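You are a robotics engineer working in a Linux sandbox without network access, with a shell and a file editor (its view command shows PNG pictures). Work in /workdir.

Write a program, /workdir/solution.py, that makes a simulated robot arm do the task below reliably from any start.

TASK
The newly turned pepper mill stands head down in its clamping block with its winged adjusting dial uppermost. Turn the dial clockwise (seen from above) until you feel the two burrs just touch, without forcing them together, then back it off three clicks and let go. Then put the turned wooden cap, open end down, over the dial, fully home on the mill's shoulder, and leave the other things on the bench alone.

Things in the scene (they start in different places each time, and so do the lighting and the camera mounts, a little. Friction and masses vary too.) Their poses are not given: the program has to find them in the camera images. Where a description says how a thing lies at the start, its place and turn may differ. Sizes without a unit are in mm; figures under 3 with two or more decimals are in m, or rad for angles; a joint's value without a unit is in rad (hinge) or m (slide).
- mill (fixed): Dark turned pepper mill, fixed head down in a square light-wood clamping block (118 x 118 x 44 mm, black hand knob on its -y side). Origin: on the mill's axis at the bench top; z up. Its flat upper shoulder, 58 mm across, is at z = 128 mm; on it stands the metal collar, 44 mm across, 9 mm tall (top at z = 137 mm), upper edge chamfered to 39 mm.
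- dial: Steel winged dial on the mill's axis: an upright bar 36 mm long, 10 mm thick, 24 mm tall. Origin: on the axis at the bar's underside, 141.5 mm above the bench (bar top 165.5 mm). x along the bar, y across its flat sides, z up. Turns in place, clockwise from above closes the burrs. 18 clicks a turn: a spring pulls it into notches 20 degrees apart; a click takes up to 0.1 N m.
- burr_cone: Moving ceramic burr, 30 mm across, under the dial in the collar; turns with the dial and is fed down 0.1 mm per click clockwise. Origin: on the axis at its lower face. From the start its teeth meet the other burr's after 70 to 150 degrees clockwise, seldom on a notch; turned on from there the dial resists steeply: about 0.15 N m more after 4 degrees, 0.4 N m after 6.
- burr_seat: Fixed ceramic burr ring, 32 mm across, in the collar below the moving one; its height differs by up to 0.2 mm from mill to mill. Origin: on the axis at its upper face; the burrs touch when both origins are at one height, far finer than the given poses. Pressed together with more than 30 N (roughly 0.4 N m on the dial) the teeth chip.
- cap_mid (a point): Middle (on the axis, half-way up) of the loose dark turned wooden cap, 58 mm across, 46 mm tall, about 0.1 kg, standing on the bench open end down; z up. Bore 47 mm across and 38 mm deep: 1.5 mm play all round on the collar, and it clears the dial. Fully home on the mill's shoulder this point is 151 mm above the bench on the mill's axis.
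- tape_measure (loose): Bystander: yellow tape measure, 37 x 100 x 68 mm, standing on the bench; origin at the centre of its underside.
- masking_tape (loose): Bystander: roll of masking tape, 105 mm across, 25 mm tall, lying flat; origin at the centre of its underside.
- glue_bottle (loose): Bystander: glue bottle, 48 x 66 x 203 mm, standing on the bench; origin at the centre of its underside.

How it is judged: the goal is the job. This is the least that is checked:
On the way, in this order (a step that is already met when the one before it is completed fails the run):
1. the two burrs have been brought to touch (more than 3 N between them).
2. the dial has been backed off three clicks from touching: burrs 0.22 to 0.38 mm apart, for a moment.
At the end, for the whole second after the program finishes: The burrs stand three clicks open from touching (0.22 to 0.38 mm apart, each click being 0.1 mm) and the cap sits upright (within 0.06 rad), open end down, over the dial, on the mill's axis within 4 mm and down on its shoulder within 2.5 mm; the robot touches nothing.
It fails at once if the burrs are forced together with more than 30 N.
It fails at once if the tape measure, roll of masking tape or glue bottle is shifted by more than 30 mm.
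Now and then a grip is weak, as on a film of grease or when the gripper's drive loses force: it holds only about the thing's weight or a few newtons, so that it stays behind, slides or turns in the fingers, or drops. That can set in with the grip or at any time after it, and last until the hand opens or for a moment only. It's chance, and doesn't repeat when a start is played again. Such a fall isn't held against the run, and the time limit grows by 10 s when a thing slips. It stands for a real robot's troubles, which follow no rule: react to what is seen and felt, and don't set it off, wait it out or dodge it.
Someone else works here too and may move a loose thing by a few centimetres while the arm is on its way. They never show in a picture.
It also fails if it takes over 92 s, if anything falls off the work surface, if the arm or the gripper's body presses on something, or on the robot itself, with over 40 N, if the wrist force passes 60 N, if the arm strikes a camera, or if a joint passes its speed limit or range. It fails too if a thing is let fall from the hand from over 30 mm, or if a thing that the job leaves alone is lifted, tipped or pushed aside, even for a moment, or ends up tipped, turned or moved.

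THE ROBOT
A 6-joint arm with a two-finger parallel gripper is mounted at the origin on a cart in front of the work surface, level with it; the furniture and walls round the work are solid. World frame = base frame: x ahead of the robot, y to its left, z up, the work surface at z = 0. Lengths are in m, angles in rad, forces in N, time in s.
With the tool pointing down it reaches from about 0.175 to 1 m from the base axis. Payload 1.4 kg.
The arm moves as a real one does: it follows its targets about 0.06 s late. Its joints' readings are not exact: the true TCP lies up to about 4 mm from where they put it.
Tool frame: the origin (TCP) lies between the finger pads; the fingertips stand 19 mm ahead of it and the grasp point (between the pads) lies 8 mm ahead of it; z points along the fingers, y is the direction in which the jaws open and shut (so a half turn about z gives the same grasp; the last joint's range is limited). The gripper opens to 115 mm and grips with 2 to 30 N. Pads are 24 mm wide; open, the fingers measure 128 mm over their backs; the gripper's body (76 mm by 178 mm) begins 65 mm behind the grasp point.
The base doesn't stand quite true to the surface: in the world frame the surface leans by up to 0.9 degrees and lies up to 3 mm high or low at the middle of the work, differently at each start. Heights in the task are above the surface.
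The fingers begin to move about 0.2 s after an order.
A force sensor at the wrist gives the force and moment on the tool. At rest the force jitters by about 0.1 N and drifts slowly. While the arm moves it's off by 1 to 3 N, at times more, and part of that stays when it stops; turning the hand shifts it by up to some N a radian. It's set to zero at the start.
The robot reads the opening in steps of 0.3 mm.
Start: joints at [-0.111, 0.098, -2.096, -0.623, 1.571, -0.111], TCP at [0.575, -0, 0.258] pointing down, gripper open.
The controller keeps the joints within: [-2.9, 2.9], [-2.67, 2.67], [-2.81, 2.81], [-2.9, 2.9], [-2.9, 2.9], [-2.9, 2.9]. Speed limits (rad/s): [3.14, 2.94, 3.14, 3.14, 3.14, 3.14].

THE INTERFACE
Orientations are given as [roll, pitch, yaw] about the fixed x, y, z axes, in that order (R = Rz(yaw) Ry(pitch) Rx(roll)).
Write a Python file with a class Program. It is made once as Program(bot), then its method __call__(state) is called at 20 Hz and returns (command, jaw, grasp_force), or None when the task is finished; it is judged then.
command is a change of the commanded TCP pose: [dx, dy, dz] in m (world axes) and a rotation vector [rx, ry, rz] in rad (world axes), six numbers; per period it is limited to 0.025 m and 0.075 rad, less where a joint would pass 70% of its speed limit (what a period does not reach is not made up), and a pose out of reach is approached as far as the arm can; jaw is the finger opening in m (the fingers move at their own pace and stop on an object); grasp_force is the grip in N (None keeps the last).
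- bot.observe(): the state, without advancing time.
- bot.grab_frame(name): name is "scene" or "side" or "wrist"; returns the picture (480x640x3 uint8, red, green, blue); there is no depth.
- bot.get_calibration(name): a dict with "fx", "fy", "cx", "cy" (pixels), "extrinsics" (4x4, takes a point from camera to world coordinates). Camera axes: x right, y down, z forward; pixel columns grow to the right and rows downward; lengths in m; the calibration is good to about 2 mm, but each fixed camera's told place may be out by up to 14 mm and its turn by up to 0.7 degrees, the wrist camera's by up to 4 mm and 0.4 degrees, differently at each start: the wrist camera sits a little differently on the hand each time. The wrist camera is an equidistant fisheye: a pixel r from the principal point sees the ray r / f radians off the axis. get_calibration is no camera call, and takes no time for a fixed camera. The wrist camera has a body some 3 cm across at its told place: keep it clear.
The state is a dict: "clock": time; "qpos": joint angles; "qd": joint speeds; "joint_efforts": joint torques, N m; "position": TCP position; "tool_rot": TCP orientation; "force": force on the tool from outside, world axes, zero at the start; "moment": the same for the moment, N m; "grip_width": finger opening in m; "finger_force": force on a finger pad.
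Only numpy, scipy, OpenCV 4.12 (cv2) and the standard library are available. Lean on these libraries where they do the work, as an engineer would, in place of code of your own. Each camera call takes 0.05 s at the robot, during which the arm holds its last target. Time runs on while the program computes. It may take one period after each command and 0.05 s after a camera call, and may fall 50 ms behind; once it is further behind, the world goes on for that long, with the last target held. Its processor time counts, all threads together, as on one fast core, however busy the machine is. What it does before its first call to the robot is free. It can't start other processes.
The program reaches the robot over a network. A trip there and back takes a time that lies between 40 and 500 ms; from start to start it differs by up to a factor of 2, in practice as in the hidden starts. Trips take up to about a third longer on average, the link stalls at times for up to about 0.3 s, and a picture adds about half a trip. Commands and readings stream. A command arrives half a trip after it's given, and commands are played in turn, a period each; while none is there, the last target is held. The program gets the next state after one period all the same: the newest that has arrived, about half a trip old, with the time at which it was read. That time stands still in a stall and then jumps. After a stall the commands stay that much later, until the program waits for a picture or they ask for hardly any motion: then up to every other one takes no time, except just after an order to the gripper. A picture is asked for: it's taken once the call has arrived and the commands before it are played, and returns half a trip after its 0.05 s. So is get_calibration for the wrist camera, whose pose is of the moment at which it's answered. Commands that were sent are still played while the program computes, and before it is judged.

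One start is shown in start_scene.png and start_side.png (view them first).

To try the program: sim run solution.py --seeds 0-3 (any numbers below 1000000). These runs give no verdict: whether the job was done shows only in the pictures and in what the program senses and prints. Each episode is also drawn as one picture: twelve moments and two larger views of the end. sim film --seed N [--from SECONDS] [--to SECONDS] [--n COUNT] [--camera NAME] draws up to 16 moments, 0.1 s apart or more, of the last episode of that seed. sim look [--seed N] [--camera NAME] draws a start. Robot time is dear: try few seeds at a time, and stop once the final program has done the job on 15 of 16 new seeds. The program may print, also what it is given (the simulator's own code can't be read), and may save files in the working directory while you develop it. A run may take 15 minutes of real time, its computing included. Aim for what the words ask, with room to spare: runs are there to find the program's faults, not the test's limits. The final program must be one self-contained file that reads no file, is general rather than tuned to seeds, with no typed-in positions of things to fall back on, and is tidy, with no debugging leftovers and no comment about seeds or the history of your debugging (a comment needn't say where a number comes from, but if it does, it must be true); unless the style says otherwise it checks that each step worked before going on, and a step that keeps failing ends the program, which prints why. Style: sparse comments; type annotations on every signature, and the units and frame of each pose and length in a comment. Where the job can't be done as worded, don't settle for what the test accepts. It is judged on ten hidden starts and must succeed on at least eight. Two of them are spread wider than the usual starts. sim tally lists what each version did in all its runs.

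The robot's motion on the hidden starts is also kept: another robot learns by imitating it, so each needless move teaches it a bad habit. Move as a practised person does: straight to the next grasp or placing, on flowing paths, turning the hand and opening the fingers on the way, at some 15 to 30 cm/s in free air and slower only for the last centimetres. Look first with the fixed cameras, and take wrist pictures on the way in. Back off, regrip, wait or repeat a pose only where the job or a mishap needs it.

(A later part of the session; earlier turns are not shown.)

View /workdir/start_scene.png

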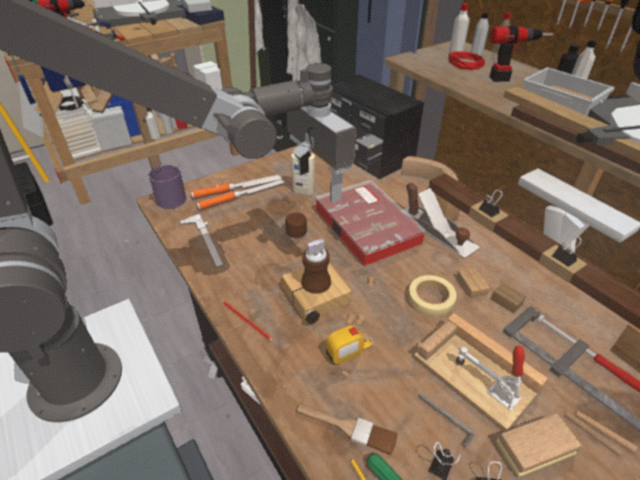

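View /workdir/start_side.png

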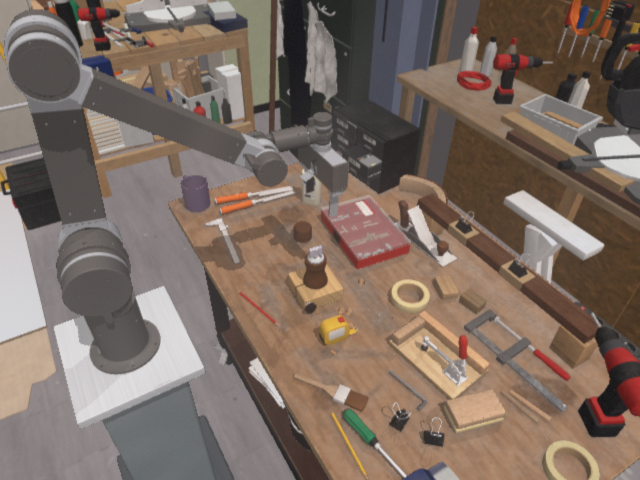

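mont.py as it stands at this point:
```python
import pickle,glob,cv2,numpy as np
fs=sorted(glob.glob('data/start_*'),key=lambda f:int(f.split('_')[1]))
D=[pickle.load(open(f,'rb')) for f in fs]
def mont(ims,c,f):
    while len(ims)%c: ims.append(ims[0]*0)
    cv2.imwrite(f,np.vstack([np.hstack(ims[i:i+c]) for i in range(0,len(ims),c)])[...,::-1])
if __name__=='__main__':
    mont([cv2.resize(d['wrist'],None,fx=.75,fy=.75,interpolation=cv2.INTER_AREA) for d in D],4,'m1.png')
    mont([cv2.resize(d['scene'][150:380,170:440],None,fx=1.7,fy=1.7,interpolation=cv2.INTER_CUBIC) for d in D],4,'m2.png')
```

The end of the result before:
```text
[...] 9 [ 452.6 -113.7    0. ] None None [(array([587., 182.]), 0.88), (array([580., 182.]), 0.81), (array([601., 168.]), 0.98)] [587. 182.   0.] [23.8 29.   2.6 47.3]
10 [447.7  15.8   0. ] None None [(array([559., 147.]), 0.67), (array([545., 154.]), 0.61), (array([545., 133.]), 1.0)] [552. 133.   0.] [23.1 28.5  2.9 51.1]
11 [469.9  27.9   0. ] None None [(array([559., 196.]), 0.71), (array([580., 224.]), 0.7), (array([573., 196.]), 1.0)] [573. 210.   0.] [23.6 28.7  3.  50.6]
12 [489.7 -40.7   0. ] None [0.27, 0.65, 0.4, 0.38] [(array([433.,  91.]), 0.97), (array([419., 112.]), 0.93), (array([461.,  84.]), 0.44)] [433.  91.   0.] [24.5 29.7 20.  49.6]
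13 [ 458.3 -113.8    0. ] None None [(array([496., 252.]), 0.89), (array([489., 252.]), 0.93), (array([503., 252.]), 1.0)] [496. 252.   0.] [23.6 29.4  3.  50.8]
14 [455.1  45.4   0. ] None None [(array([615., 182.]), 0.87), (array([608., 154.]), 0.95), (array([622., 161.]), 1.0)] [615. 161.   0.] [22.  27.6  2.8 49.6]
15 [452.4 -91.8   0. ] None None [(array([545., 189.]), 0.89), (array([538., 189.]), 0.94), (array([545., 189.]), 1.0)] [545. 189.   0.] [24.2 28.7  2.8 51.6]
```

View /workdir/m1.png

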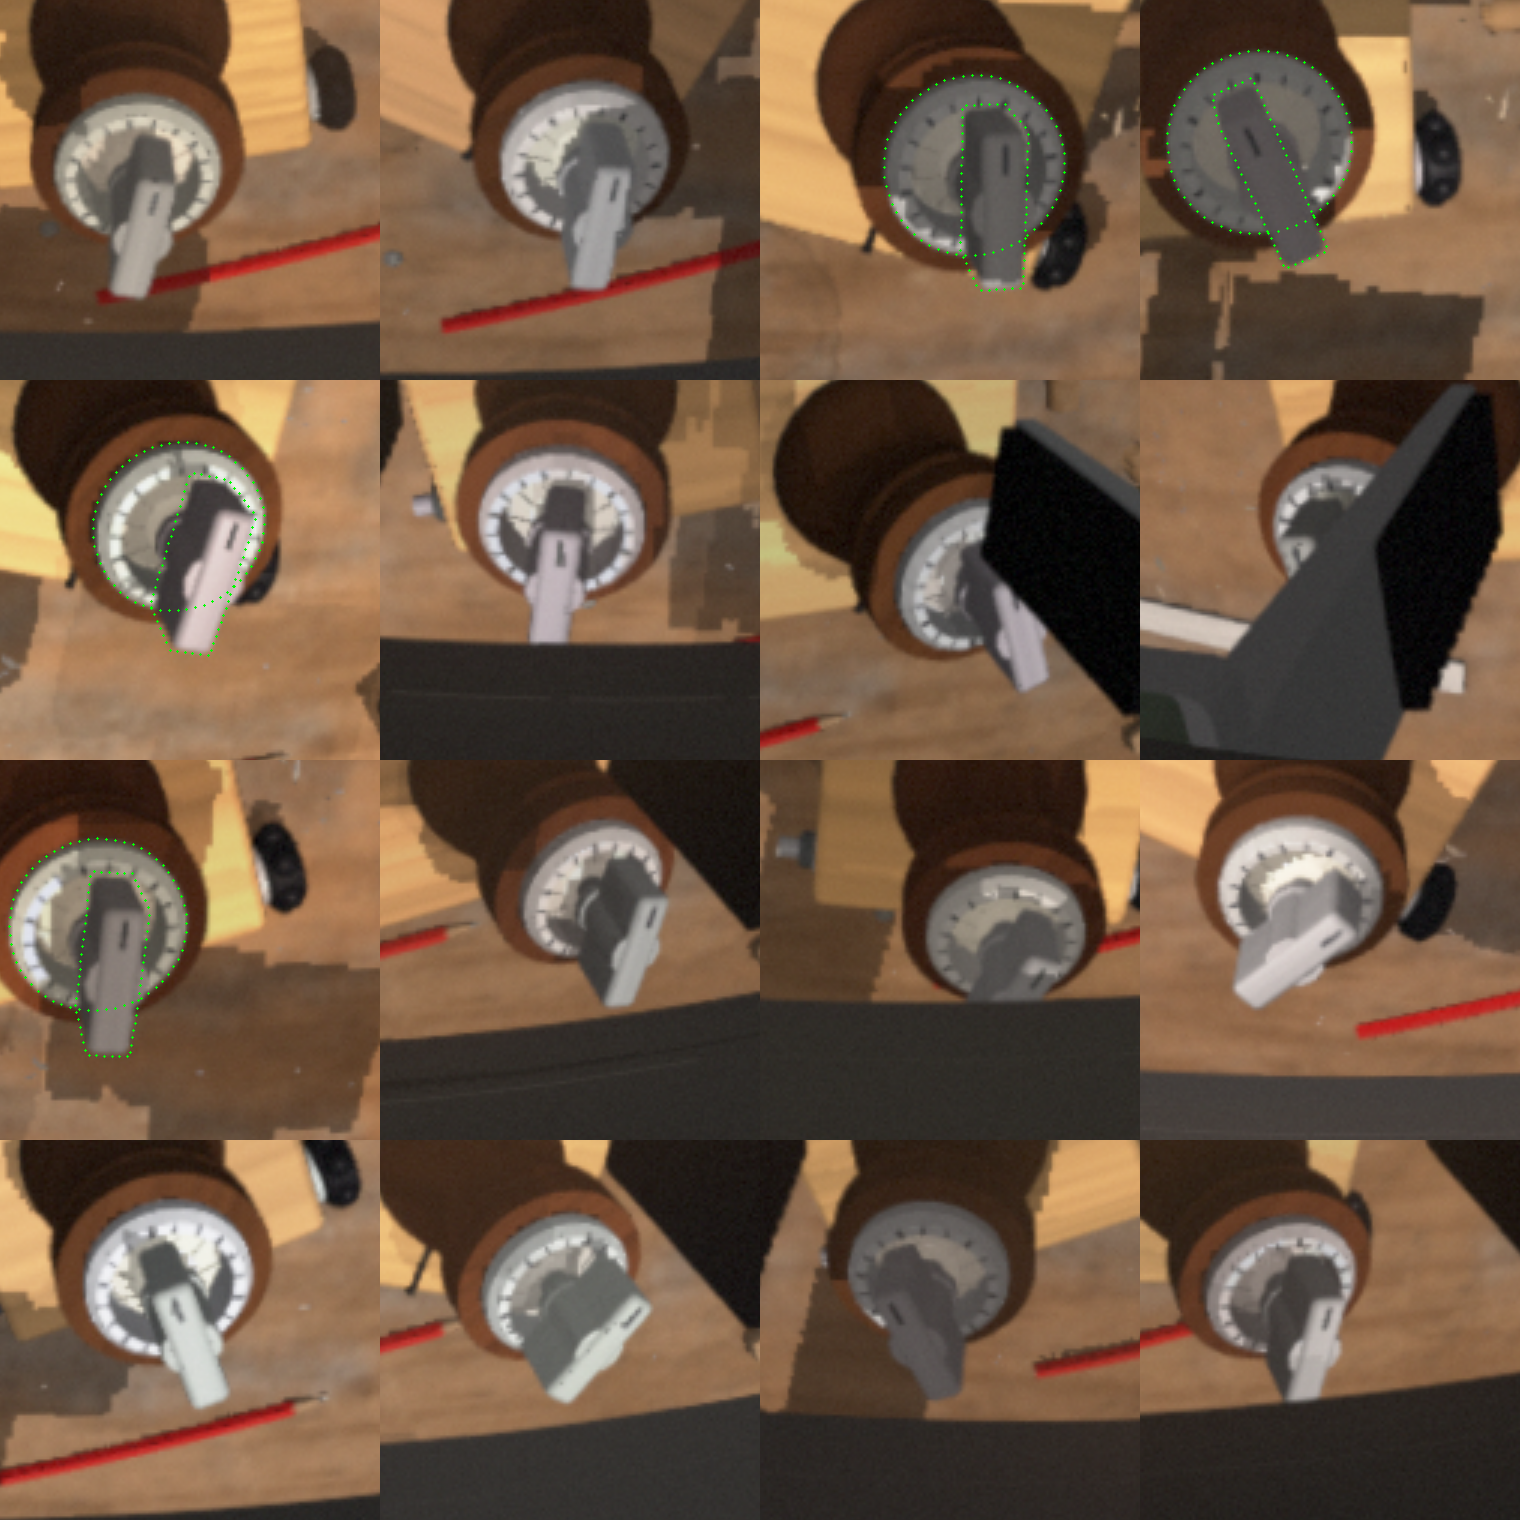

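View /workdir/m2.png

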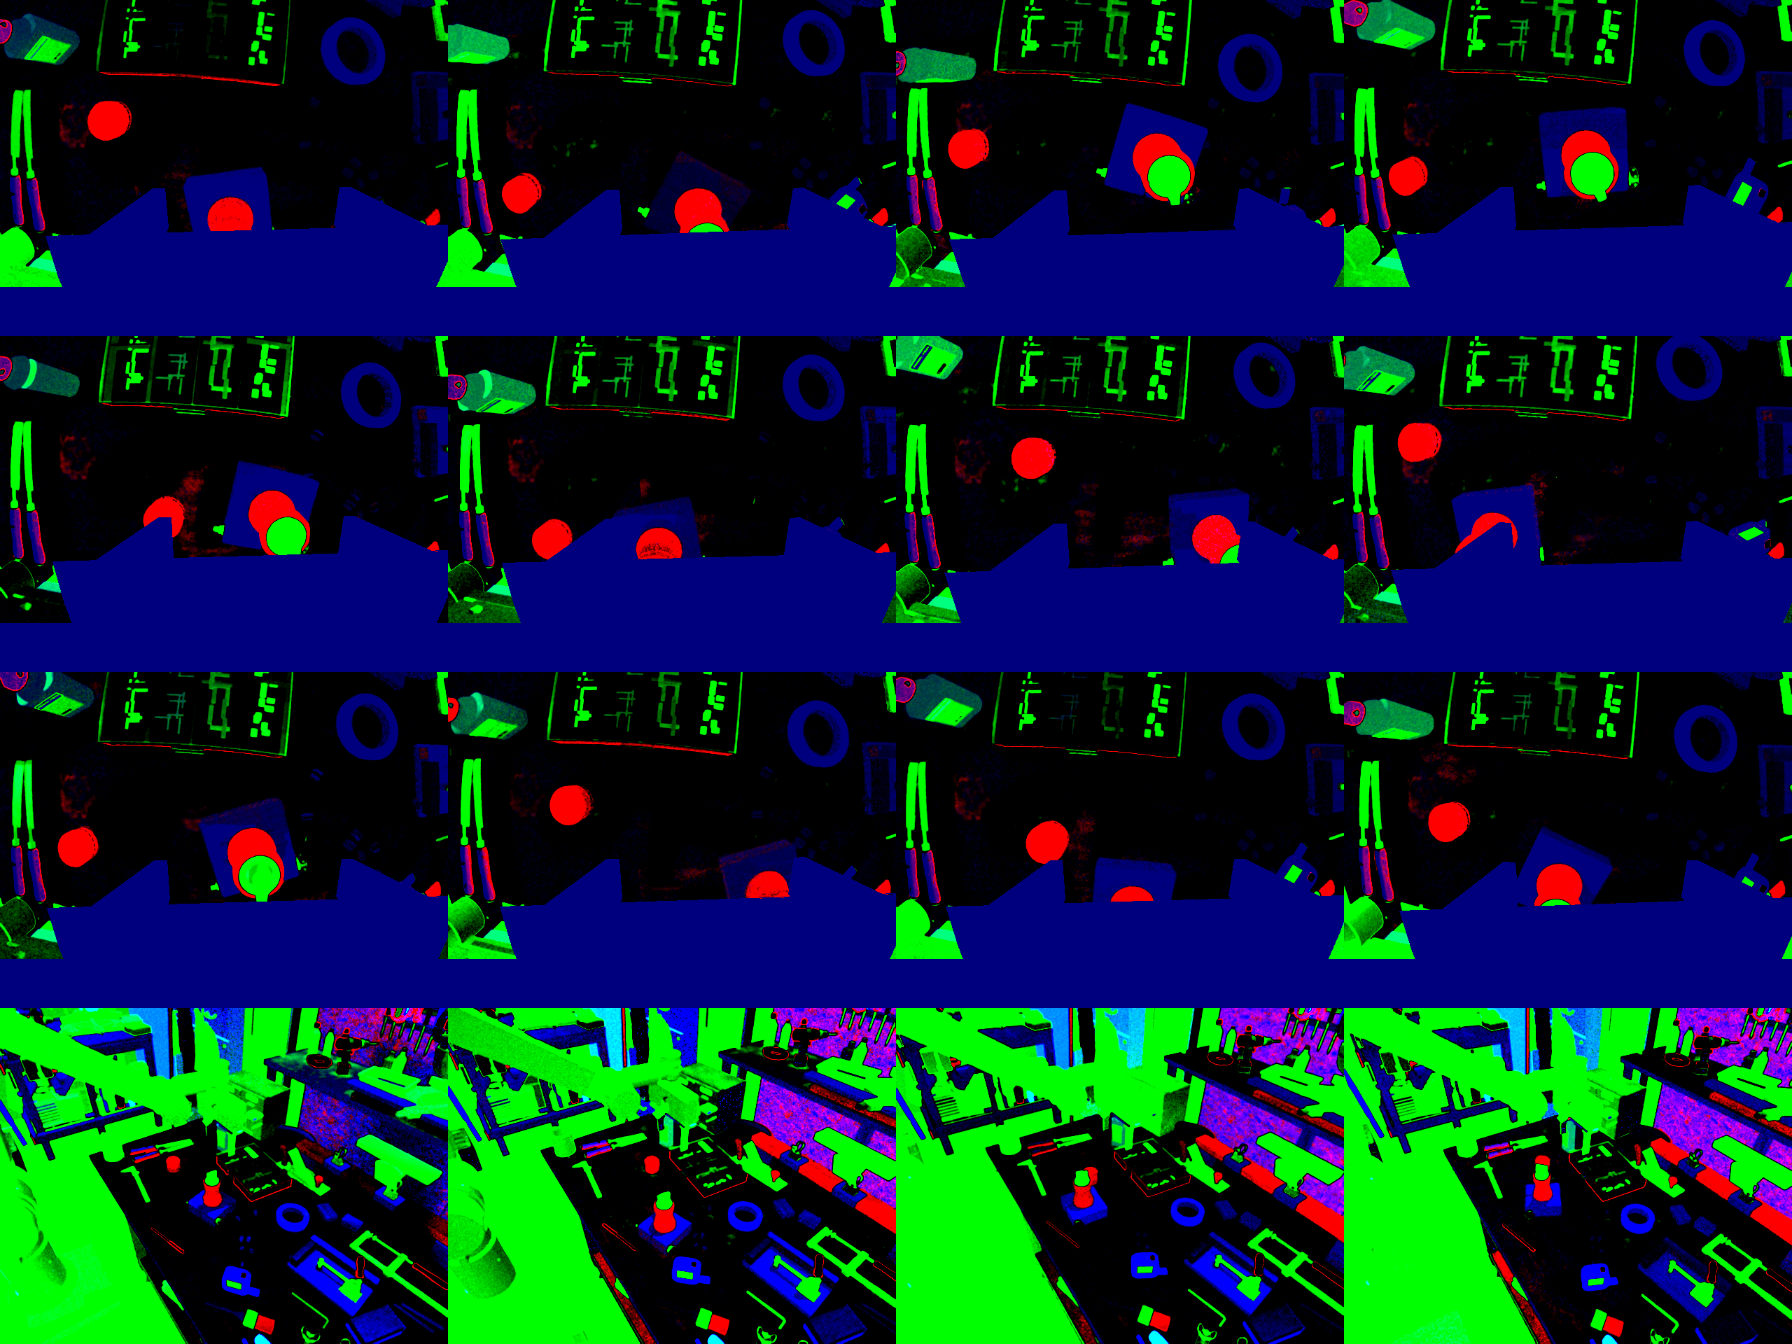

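```bash
cd /workdir; cat > arm.py <<'E'


def tool_rotation(pose: Array) -> Rotation:
    """Tool to world, for a pose [x, y, z (m), yaw, pitch (rad)] in the world frame; pitch 0 points down."""
    return Rotation.from_euler("xyz", [np.pi, pose[4], pose[3]])


def at(place: Array, height: float = 0.0, yaw: float = 0.0, pitch: float = 0.0) -> Array:
    """The pose with the TCP a height (m) above a place (m, world)."""
    return np.array([place[0], place[1], place[2] + height, yaw, pitch])


def plan(poses: list[Array], speed: float, end_speed: float) -> Array:
    """One pose per period along a rounded path; speeds in m/s, the end speed for the last 15 mm."""
    degree = min(2, len(poses) - 1)
    knots = np.r_[[0] * degree, np.linspace(0, 1, len(poses) - degree + 1), [1] * degree]
    path = BSpline(knots, np.array(poses), degree)(np.linspace(0, 1, 200))
    change = np.diff(path, axis=0)
    length = np.maximum(np.linalg.norm(change[:, :3], axis=1),
                        np.linalg.norm(change[:, 3:], axis=1) * speed / TURN_SPEED) + 1e-9
    run = np.r_[0, np.cumsum(length)]
    left = run[-1] - run
    pace = np.minimum.reduce([np.full(len(run), speed), np.sqrt(2 * ACCELERATION * np.minimum(run, left)),
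                              np.sqrt(end_speed ** 2 + 2 * ACCELERATION * np.maximum(left - 0.015, 0))])
    times = np.r_[0, np.cumsum(2 * length / (pace[1:] + pace[:-1]))]
    ticks = np.linspace(0, times[-1], int(np.ceil(times[-1] / PERIOD)) + 1)[1:]
    return np.column_stack([np.interp(ticks, times, column) for column in path.T])


PERIOD = 0.05  # s
TURN_SPEED = 1.45  # rad/s
ACCELERATION = 0.8  # m/s^2


class Arm:
    """The robot's commanded pose, its latest state and its cameras."""

    def __init__(self, bot: Any) -> None:
        self.bot = bot
        self.state = bot.observe()
        self.pose = np.r_[self.state["position"], self.yaw, 0.0]  # as commanded; see tool_rotation
        self.opening = 0.115  # m
        self.grip = 10.0  # N
        self.lens = bot.get_calibration("wrist")
        self.mount = np.linalg.inv(self.tool) @ self.lens["extrinsics"]  # 4x4, camera to tool, m
        self.mount_corrected = False

    @property
    def tool(self) -> Array:
        """4x4, tool to world as read; m."""
        frame = np.eye(4)
        frame[:3, :3] = Rotation.from_euler("xyz", self.state["tool_rot"]).as_matrix()
        frame[:3, 3] = self.state["position"]
        return frame

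    @property
    def yaw(self) -> float:
        """The hand's yaw as read (rad, world), counted on past a half turn as the last joint is."""
        turned = self.state["qpos"][0] - self.state["qpos"][5]
        return float(turned + (self.state["tool_rot"][2] - turned + np.pi) % (2 * np.pi) - np.pi)

    def step(self, pose: Array) -> Command:
        turn = (tool_rotation(pose) * tool_rotation(self.pose).inv()).as_rotvec()
        change = np.r_[pose[:3] - self.pose[:3], turn]
        self.pose = pose.copy()
        return change, self.opening, self.grip

    def hold(self, periods: int) -> Steps:
        for _ in range(periods):
            yield self.step(self.pose)

    def move(self, *poses: Array, speed: float = 0.25, end_speed: float = 0.25,
             stop: Callable[[], bool] = lambda: False) -> Steps:
        """Returns whether the move was finished without the stop condition arising."""
        for pose in plan([self.pose, *poses], speed, end_speed):
            if stop():
                return False
            yield self.step(pose)
        return True

    def fixed_views(self) -> list[View]:
        lenses = {name: self.bot.get_calibration(name) for name in ("scene", "side")}
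        return [View(self.bot.grab_frame(name), lens, lens["extrinsics"]).classify() for name, lens in lenses.items()]

    def wrist_view(self) -> View:
        image = self.bot.grab_frame("wrist")
        self.state = self.bot.observe()
        tool, opening = self.tool, self.state["grip_width"]
        if not self.mount_corrected:
            self.mount = correct_mount(image, self.lens, self.mount, opening)
            self.mount_corrected = True
        return hand_view(image, self.lens, tool, self.mount, opening)


def hand_view(image: Array, lens: dict[str, Any], tool: Array, mount: Array, opening: float) -> View:
    view = View(image, lens, tool @ mount, fisheye=True)
    for finger in fingers(opening):
        view.hide(finger @ tool[:3, :3].T + tool[:3, 3])
    rim = view.project(BODY_RIM @ tool[:3, :3].T + tool[:3, 3])
    cv2.fillPoly(view.clear, [np.vstack([rim, [[rim[-1, 0], 480], [rim[0, 0], 480]]]).astype(np.int32)], 0.0)
    return view.classify()

BODY_RIM = np.array([(0.0085, y, -0.057) for y in np.linspace(-0.15, 0.11, 14)])  # m, tool frame
E
cat > c.py <<'E'
from mont import *
exec(open('vis.py').read()+open('arm.py').read())
import time
np.set_printoptions(precision=1,suppress=True,linewidth=150)
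def tool(st):
    T=np.eye(4);T[:3,:3]=Rotation.from_euler('xyz',st['tool_rot']).as_matrix();T[:3,3]=st['position'];return T
ims=[];ims2=[]
def dots(im,px,s,c=(0,255,0)):
    for x in px: cv2.circle(im,tuple(((x+.5)*s-.5).round().astype(int)),1,c,-1)
for k,d in enumerate(D):
    T=tool(d['st']);w=d['st']['grip_width']
    X=correct_mount(d['wrist'],d['wrist_c'],np.linalg.inv(T)@d['wrist_c']['extrinsics'],w)
    v=hand_view(d['wrist'],d['wrist_c'],T,X,w)
    F=[View(d[n],d[n+'_c'],d[n+'_c']['extrinsics']).classify() for n in('scene','side')]
    m=spot_mill(F);v.dbg=None
    r=measure_dial(v,m,.04)
    P=grid((.4,.9),(-.1,.55),.01)
    ins=rings((.012,.015),(.012,.05),(.012,.09),(.012,.13),count=3);out=rings((.055,0),count=8)
    sc=[x.read(x.steel*x.pale,P[:,None]+ins).mean(1)-.5*x.read(x.steel*x.pale,P[:,None]+out).mean(1) for x in F+[v]]
    print(k,m*1e3,r and (r[0]*1e3,round(np.degrees(r[1]))),v.dbg and np.round(v.dbg,2).tolist(),[(P[s.argmax(),:2]*1e3,round(float(s.max()),2)) for s in sc],P[sum(sc).argmax()]*1e3)
    im=cv2.resize(d['wrist'],None,fx=3,fy=3)
    if r:
        for s in (COLLAR+r[0],BAR@about_z(r[1]).T+r[0]): dots(im,v.project(contour(v,s)[0]@s),3)
    c=(v.project(m+[0,0,.14])*3).astype(int); ims.append(np.pad(im,((0,200),(0,0),(0,0)))[c[1]-190:c[1]+190,c[0]-190:c[0]+190])
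    im=d['wrist'].copy();im[v.clear<.5,2]+=80;dots(im,v.project(P[sum(sc).argmax()]+rings((.03,0),(.03,.15))),1);ims2.append(cv2.resize(im,None,fx=.7,fy=.7))
mont(ims,4,'m1.png');mont(ims2,4,'m2.png')
E
python c.py
```

View /workdir/m1.png

View /workdir/m2.png

```text
0 [474.2  -4.2   0. ] (array([476.7,   9.7,   1.1]), -9) [0.84, 0.94, 0.99, -0.21] [(array([770., 540.]), 0.26), (array([780., 540.]), 0.16), (array([770., 290.]), 0.1)] [770. 540.   0.]
1 [483.4 -11.4   0. ] (array([489.7, -15. ,   2.5]), -5) [0.75, 0.94, 1.0, -0.1] [(array([760., 310.]), 0.3), (array([780., 540.]), 0.21), (array([750., 300.]), 0.36)] [750. 300.   0.]
2 [561.9 -21.7   0. ] (array([565.4, -28.6,  -0.4]), 2) [0.88, 0.93, 1.0, 0.03] [(array([690., 270.]), 0.26), (array([730., 300.]), 0.2), (array([710., 270.]), 0.25)] [710. 280.   0.]
3 [557.1 -19.4   0. ] (array([566.3,  -2.8,  -1. ]), 25) [0.92, 0.99, 1.0, 0.45] [(array([740., 250.]), 0.2), (array([740., 420.]), 0.16), (array([770., 260.]), 0.25)] [760. 240.   0.]
4 [523.2 -46.8   0. ] (array([531.3, -45.3,  -1.5]), -12) [0.83, 0.84, 1.0, -0.21] [(array([710., 250.]), 0.3), (array([700., 240.]), 0.12), (array([730., 250.]), 0.2)] [740. 300.   0.]
5 [468.6  38.2   0. ] (array([480.9,  40.9,   2.5]), -8) [0.87, 0.9, 0.99, -0.14] [(array([700., 240.]), 0.24), (array([720., 260.]), 0.14), (array([720., 250.]), 0.32)] [720. 270.   0.]
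6 [ 507.4 -105.3    0. ] None [0.35, 1.0, 0.62, 0.49] [(array([750., 530.]), 0.17), (array([790., 320.]), 0.07), (array([800., 300.]), 0.21)] [770. 320.   0.]
7 [495.8 130.3   0. ] None None [(array([750., 280.]), 0.18), (array([720., 250.]), 0.08), (array([760., 280.]), 0.33)] [770. 300.   0.]
8 [530.6 -39.8   0. ] (array([534.2, -17.5,  -0.6]), -3) [0.87, 0.93, 1.0, -0.07] [(array([730., 410.]), 0.09), (array([780., 540.]), 0.08), (array([770., 240.]), 0.15)] [780. 240.   0.]
9 [ 452.6 -113.7    0. ] (array([ 467.4, -120.7,   -0.8]), -1) [0.53, 0.96, 0.93, -0.03] [(array([740., 280.]), 0.27), (array([680., 220.]), 0.09), (array([760., 300.]), 0.26)] [740. 290.   0.]
10 [447.7  15.8   0. ] None [0.45, 0.85, 0.54, -1.57] [(array([770., 510.]), 0.21), (array([750., 490.]), 0.06), (array([760., 240.]), 0.19)] [760. 290.   0.]
11 [469.9  27.9   0. ] (array([480.7,  36.5,  -4.7]), -48) [0.83, 0.89, 1.0, -0.84] [(array([710., 240.]), 0.32), (array([700., 210.]), 0.14), (array([730., 260.]), 0.28)] [730. 260.   0.]
12 [489.7 -40.7   0. ] (array([500.6, -34.9,  -0.4]), 21) [0.8, 0.92, 1.0, 0.38] [(array([770., 280.]), 0.18), (array([740., 280.]), 0.1), (array([770., 290.]), 0.37)] [760. 270.   0.]
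13 [ 458.3 -113.8    0. ] (array([ 469.7, -109.4,    0.5]), -31) [0.69, 0.95, 0.99, -0.56] [(array([740., 290.]), 0.33), (array([740., 300.]), 0.15), (array([750., 300.]), 0.35)] [740. 290.   0.]
14 [455.1  45.4   0. ] (array([467. ,  52. ,  -2.4]), 19) [0.76, 0.97, 0.99, 0.38] [(array([750., 510.]), 0.25), (array([740., 300.]), 0.1), (array([750., 310.]), 0.18)] [750. 330.   0.]
15 [452.4 -91.8   0. ] (array([461.7, -78.1,  -3.6]), -4) [0.75, 0.98, 0.98, -0.07] [(array([760., 250.]), 0.17), (array([770., 200.]), 0.07), (array([780., 250.]), 0.16)] [800. 270.   0.]
```

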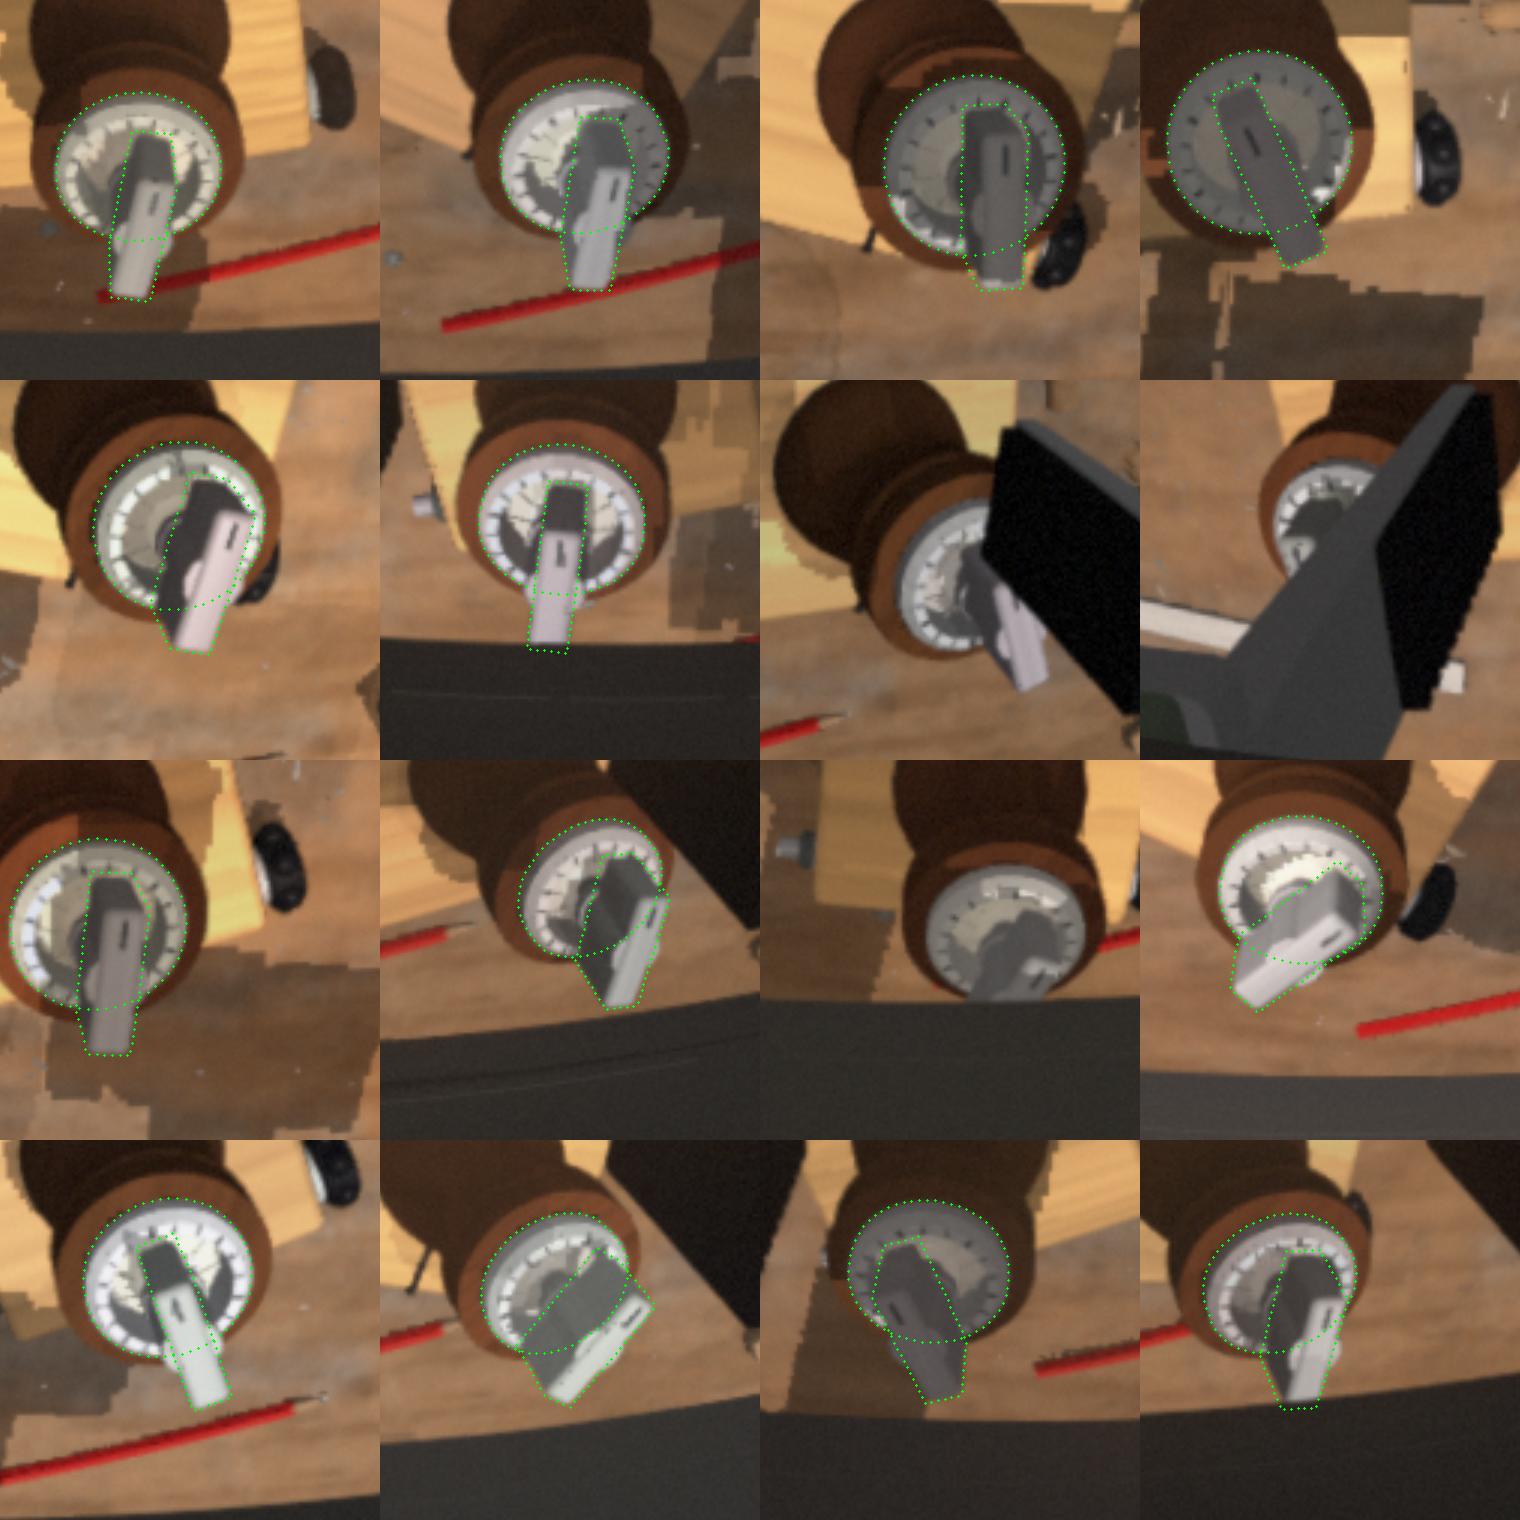

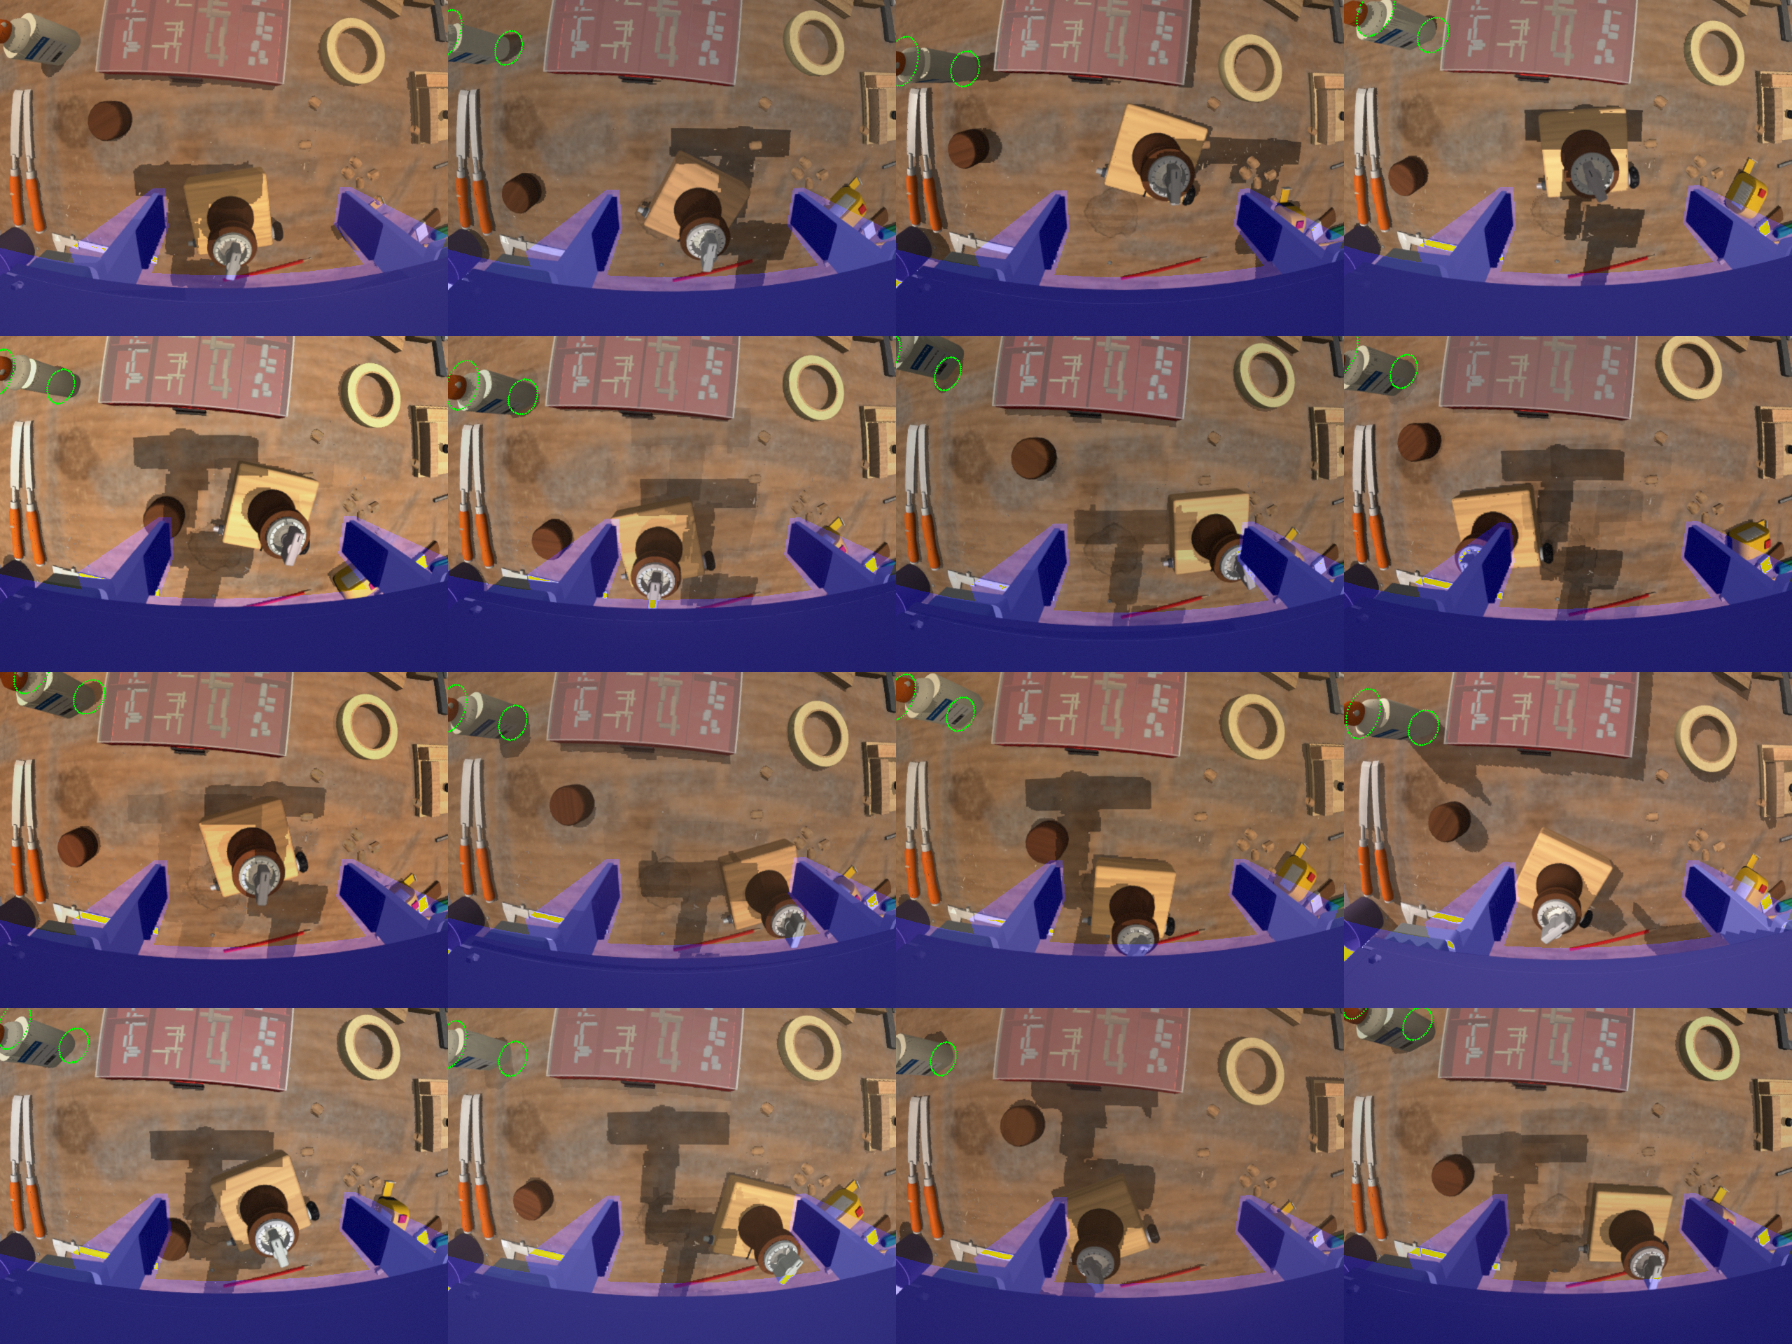

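```bash
cd /workdir; sed -i 's/(0.0085, y, -0.057)/(0.011, y, -0.057)/' arm.py; cat > log.py <<'E'

import pickle, time, os
class _Bot:
    def __init__(s,b,L): s.b=b;s.L=L
    def observe(s): return s.b.observe()
    def get_calibration(s,n):
        c=s.b.get_calibration(n); s.L['cal'][n]=c; return c
    def grab_frame(s,n):
        im=s.b.grab_frame(n); s.L['ims'].append((n,im,s.b.observe())); return im
_P=Program
class Program(_P):
    def __init__(s,bot):
        s.L={'cal':{},'ims':[],'st':[]}
        super().__init__(_Bot(bot,s.L))
        s.fn='/workdir/data/run_%d.pkl'%(time.time_ns()//1000000%10**9)
    def save(s):
        s.L['mount']=s.arm.mount
        pickle.dump(s.L,open(s.fn,'wb')); print(s.fn)
    def __call__(s,st):
        try: c=super().__call__(st)
        except Exception: s.save(); raise
        s.L['st'].append((st,s.arm.pose.copy(),s.arm.opening,s.arm.grip))
        if c is None: s.save()
        return c
E
cat > exp.py <<'E'

class Program:
    def __init__(self, bot):
        self.arm=Arm(bot); self.steps=self.run()
    def __call__(self,state):
        self.arm.state=state
        return next(self.steps,None)
    def run(self):
        a=self.arm
        F=a.fixed_views(); m=spot_mill(F); v=a.wrist_view()
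        P=grid(*SEARCH_AREA,.007);P=P[np.linalg.norm(P-m,axis=1)>.08]
        cap=P[sum(cap_scores(x,P) for x in F+[v]).argmax()]
        foot,yaw=measure_dial(v,m,.04); print(foot,np.degrees(yaw))
        if yaw<a.state['qpos'][0]-.2: yaw+=np.pi
        a.opening=.07
        yield from a.move(at(foot,.215,yaw))
        v=a.wrist_view(); foot,y2=measure_dial(v,foot,.02); print(foot,np.degrees(y2),v.dbg)
        yaw+=(y2-yaw+np.pi/2)%np.pi-np.pi/2
        a.opening=.03
        yield from a.move(at(foot,.168,yaw),end_speed=.08)
        yield from a.hold(6)
        a.opening=0;a.grip=10
        m0=a.state['moment'][2]
        yield from a.hold(20)
        for s in (1,-1,-1,1):
            p=a.pose.copy();p[:2]+=s*.0007*np.array([-np.sin(yaw),np.cos(yaw)])
            yield a.step(p); yield from a.hold(7)
        while a.state['moment'][2]-m0<.19 and yaw-a.pose[3]<2.7:
            p=a.pose.copy();p[3]-=np.radians(1.5 if yaw-p[3]<1.05 else .5)
            yield a.step(p)
        yield from a.hold(8)
        for _ in range(45):
            p=a.pose.copy();p[3]+=np.radians(1.5)
            yield a.step(p)
        yield from a.hold(8)
        a.opening=.07
        yield from a.hold(14)
        a.wrist_view()
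        a.opening=.1
        y=a.pose[3]
        yield from a.move(at(foot,.23,y),at(cap,.23,0),at(cap,.1,0))
        v=a.wrist_view()
        P=grid_around(cap,.05,.002);cap=P[cap_scores(v,P).argmax()]
        ch=.6*v.rgb[...,0]-v.rgb[...,1]
        cap,q=fit_outline(v,ch,lambda p:[CAP+p],cap,np.array([.01,.01,.003]),(8,3));print(cap,q)
        yield from a.move(at(cap,.06,0),at(cap,.033,0),end_speed=.08)
        a.opening=0;a.grip=20
        yield from a.hold(20)
        a.wrist_view()
        yield from a.move(at(cap,.22,0),at(foot,.22,0),at(foot,.21,0))
        a.wrist_view()
        yield from a.move(at(foot,.175,0))
        f0=a.state['force'][2]
        yield from a.move(at(foot,.155,0),speed=.02,stop=lambda:a.state['force'][2]-f0>5)
        yield from a.hold(6)
        a.opening=.09
        yield from a.hold(14)
        yield from a.move(at(foot,.21,0))
        a.wrist_view()
E
cat vis.py arm.py exp.py log.py > dev.py; sim run dev.py --seeds 2-3; python -c "import matplotlib; print(matplotlib.__version__)"
```

```text
seed 2: ran (19.98 s, 0.1 s of it while the program computed)
  peaks (forces smoothed over 0.04 s; joint_speed as a share of its limit): {'wrist_N': 35.38, 'joint_speed': 0.43}; upsets: ['cap was moved 19 mm at 10.7 s']
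  printed:
    [ 5.65357067e-01 -2.87014868e-02 -5.01223413e-04] 2.2392182542947654
    [ 5.65828907e-01 -2.93069804e-02 -4.88518064e-04] 4.084898528147976 (np.float32(0.9166667), 0.9166666666666666, np.float32(1.0), np.float64(0.03490658503988659))
    [ 0.5943421   0.2554611  -0.00070207] 0.9166666666666666
    /workdir/data/run_217205284.pkl
seed 3: ran (20.25 s, 0.11 s of it while the program computed)
  peaks (forces smoothed over 0.04 s; joint_speed as a share of its limit): {'wrist_N': 26.77, 'joint_speed': 0.46}; upsets: ['cap was moved 25 mm at 10.5 s']
  printed:
    [ 0.5663814  -0.00278256 -0.00086995] 24.967621627773408
    [ 0.56617595 -0.00309887 -0.00169477] 24.973315914650545 (np.float32(0.9166667), 0.9583333333333334, np.float32(1.0), np.float64(0.4188790204786391))
    [0.52290134 0.30808507 0.00056267] 0.2
    /workdir/data/run_217205262.pkl
seed 2 drawn, picture: /workdir/pics/film_18_2.png
seed 3 drawn, picture: /workdir/pics/film_18_3.png
2 run
Traceback (most recent call last):
  File "<string>", line 1, in <module>
    import matplotlib; print(matplotlib.__version__)
    ^^^^^^^^^^^^^^^^^
ModuleNotFoundError: No module named 'matplotlib'
```

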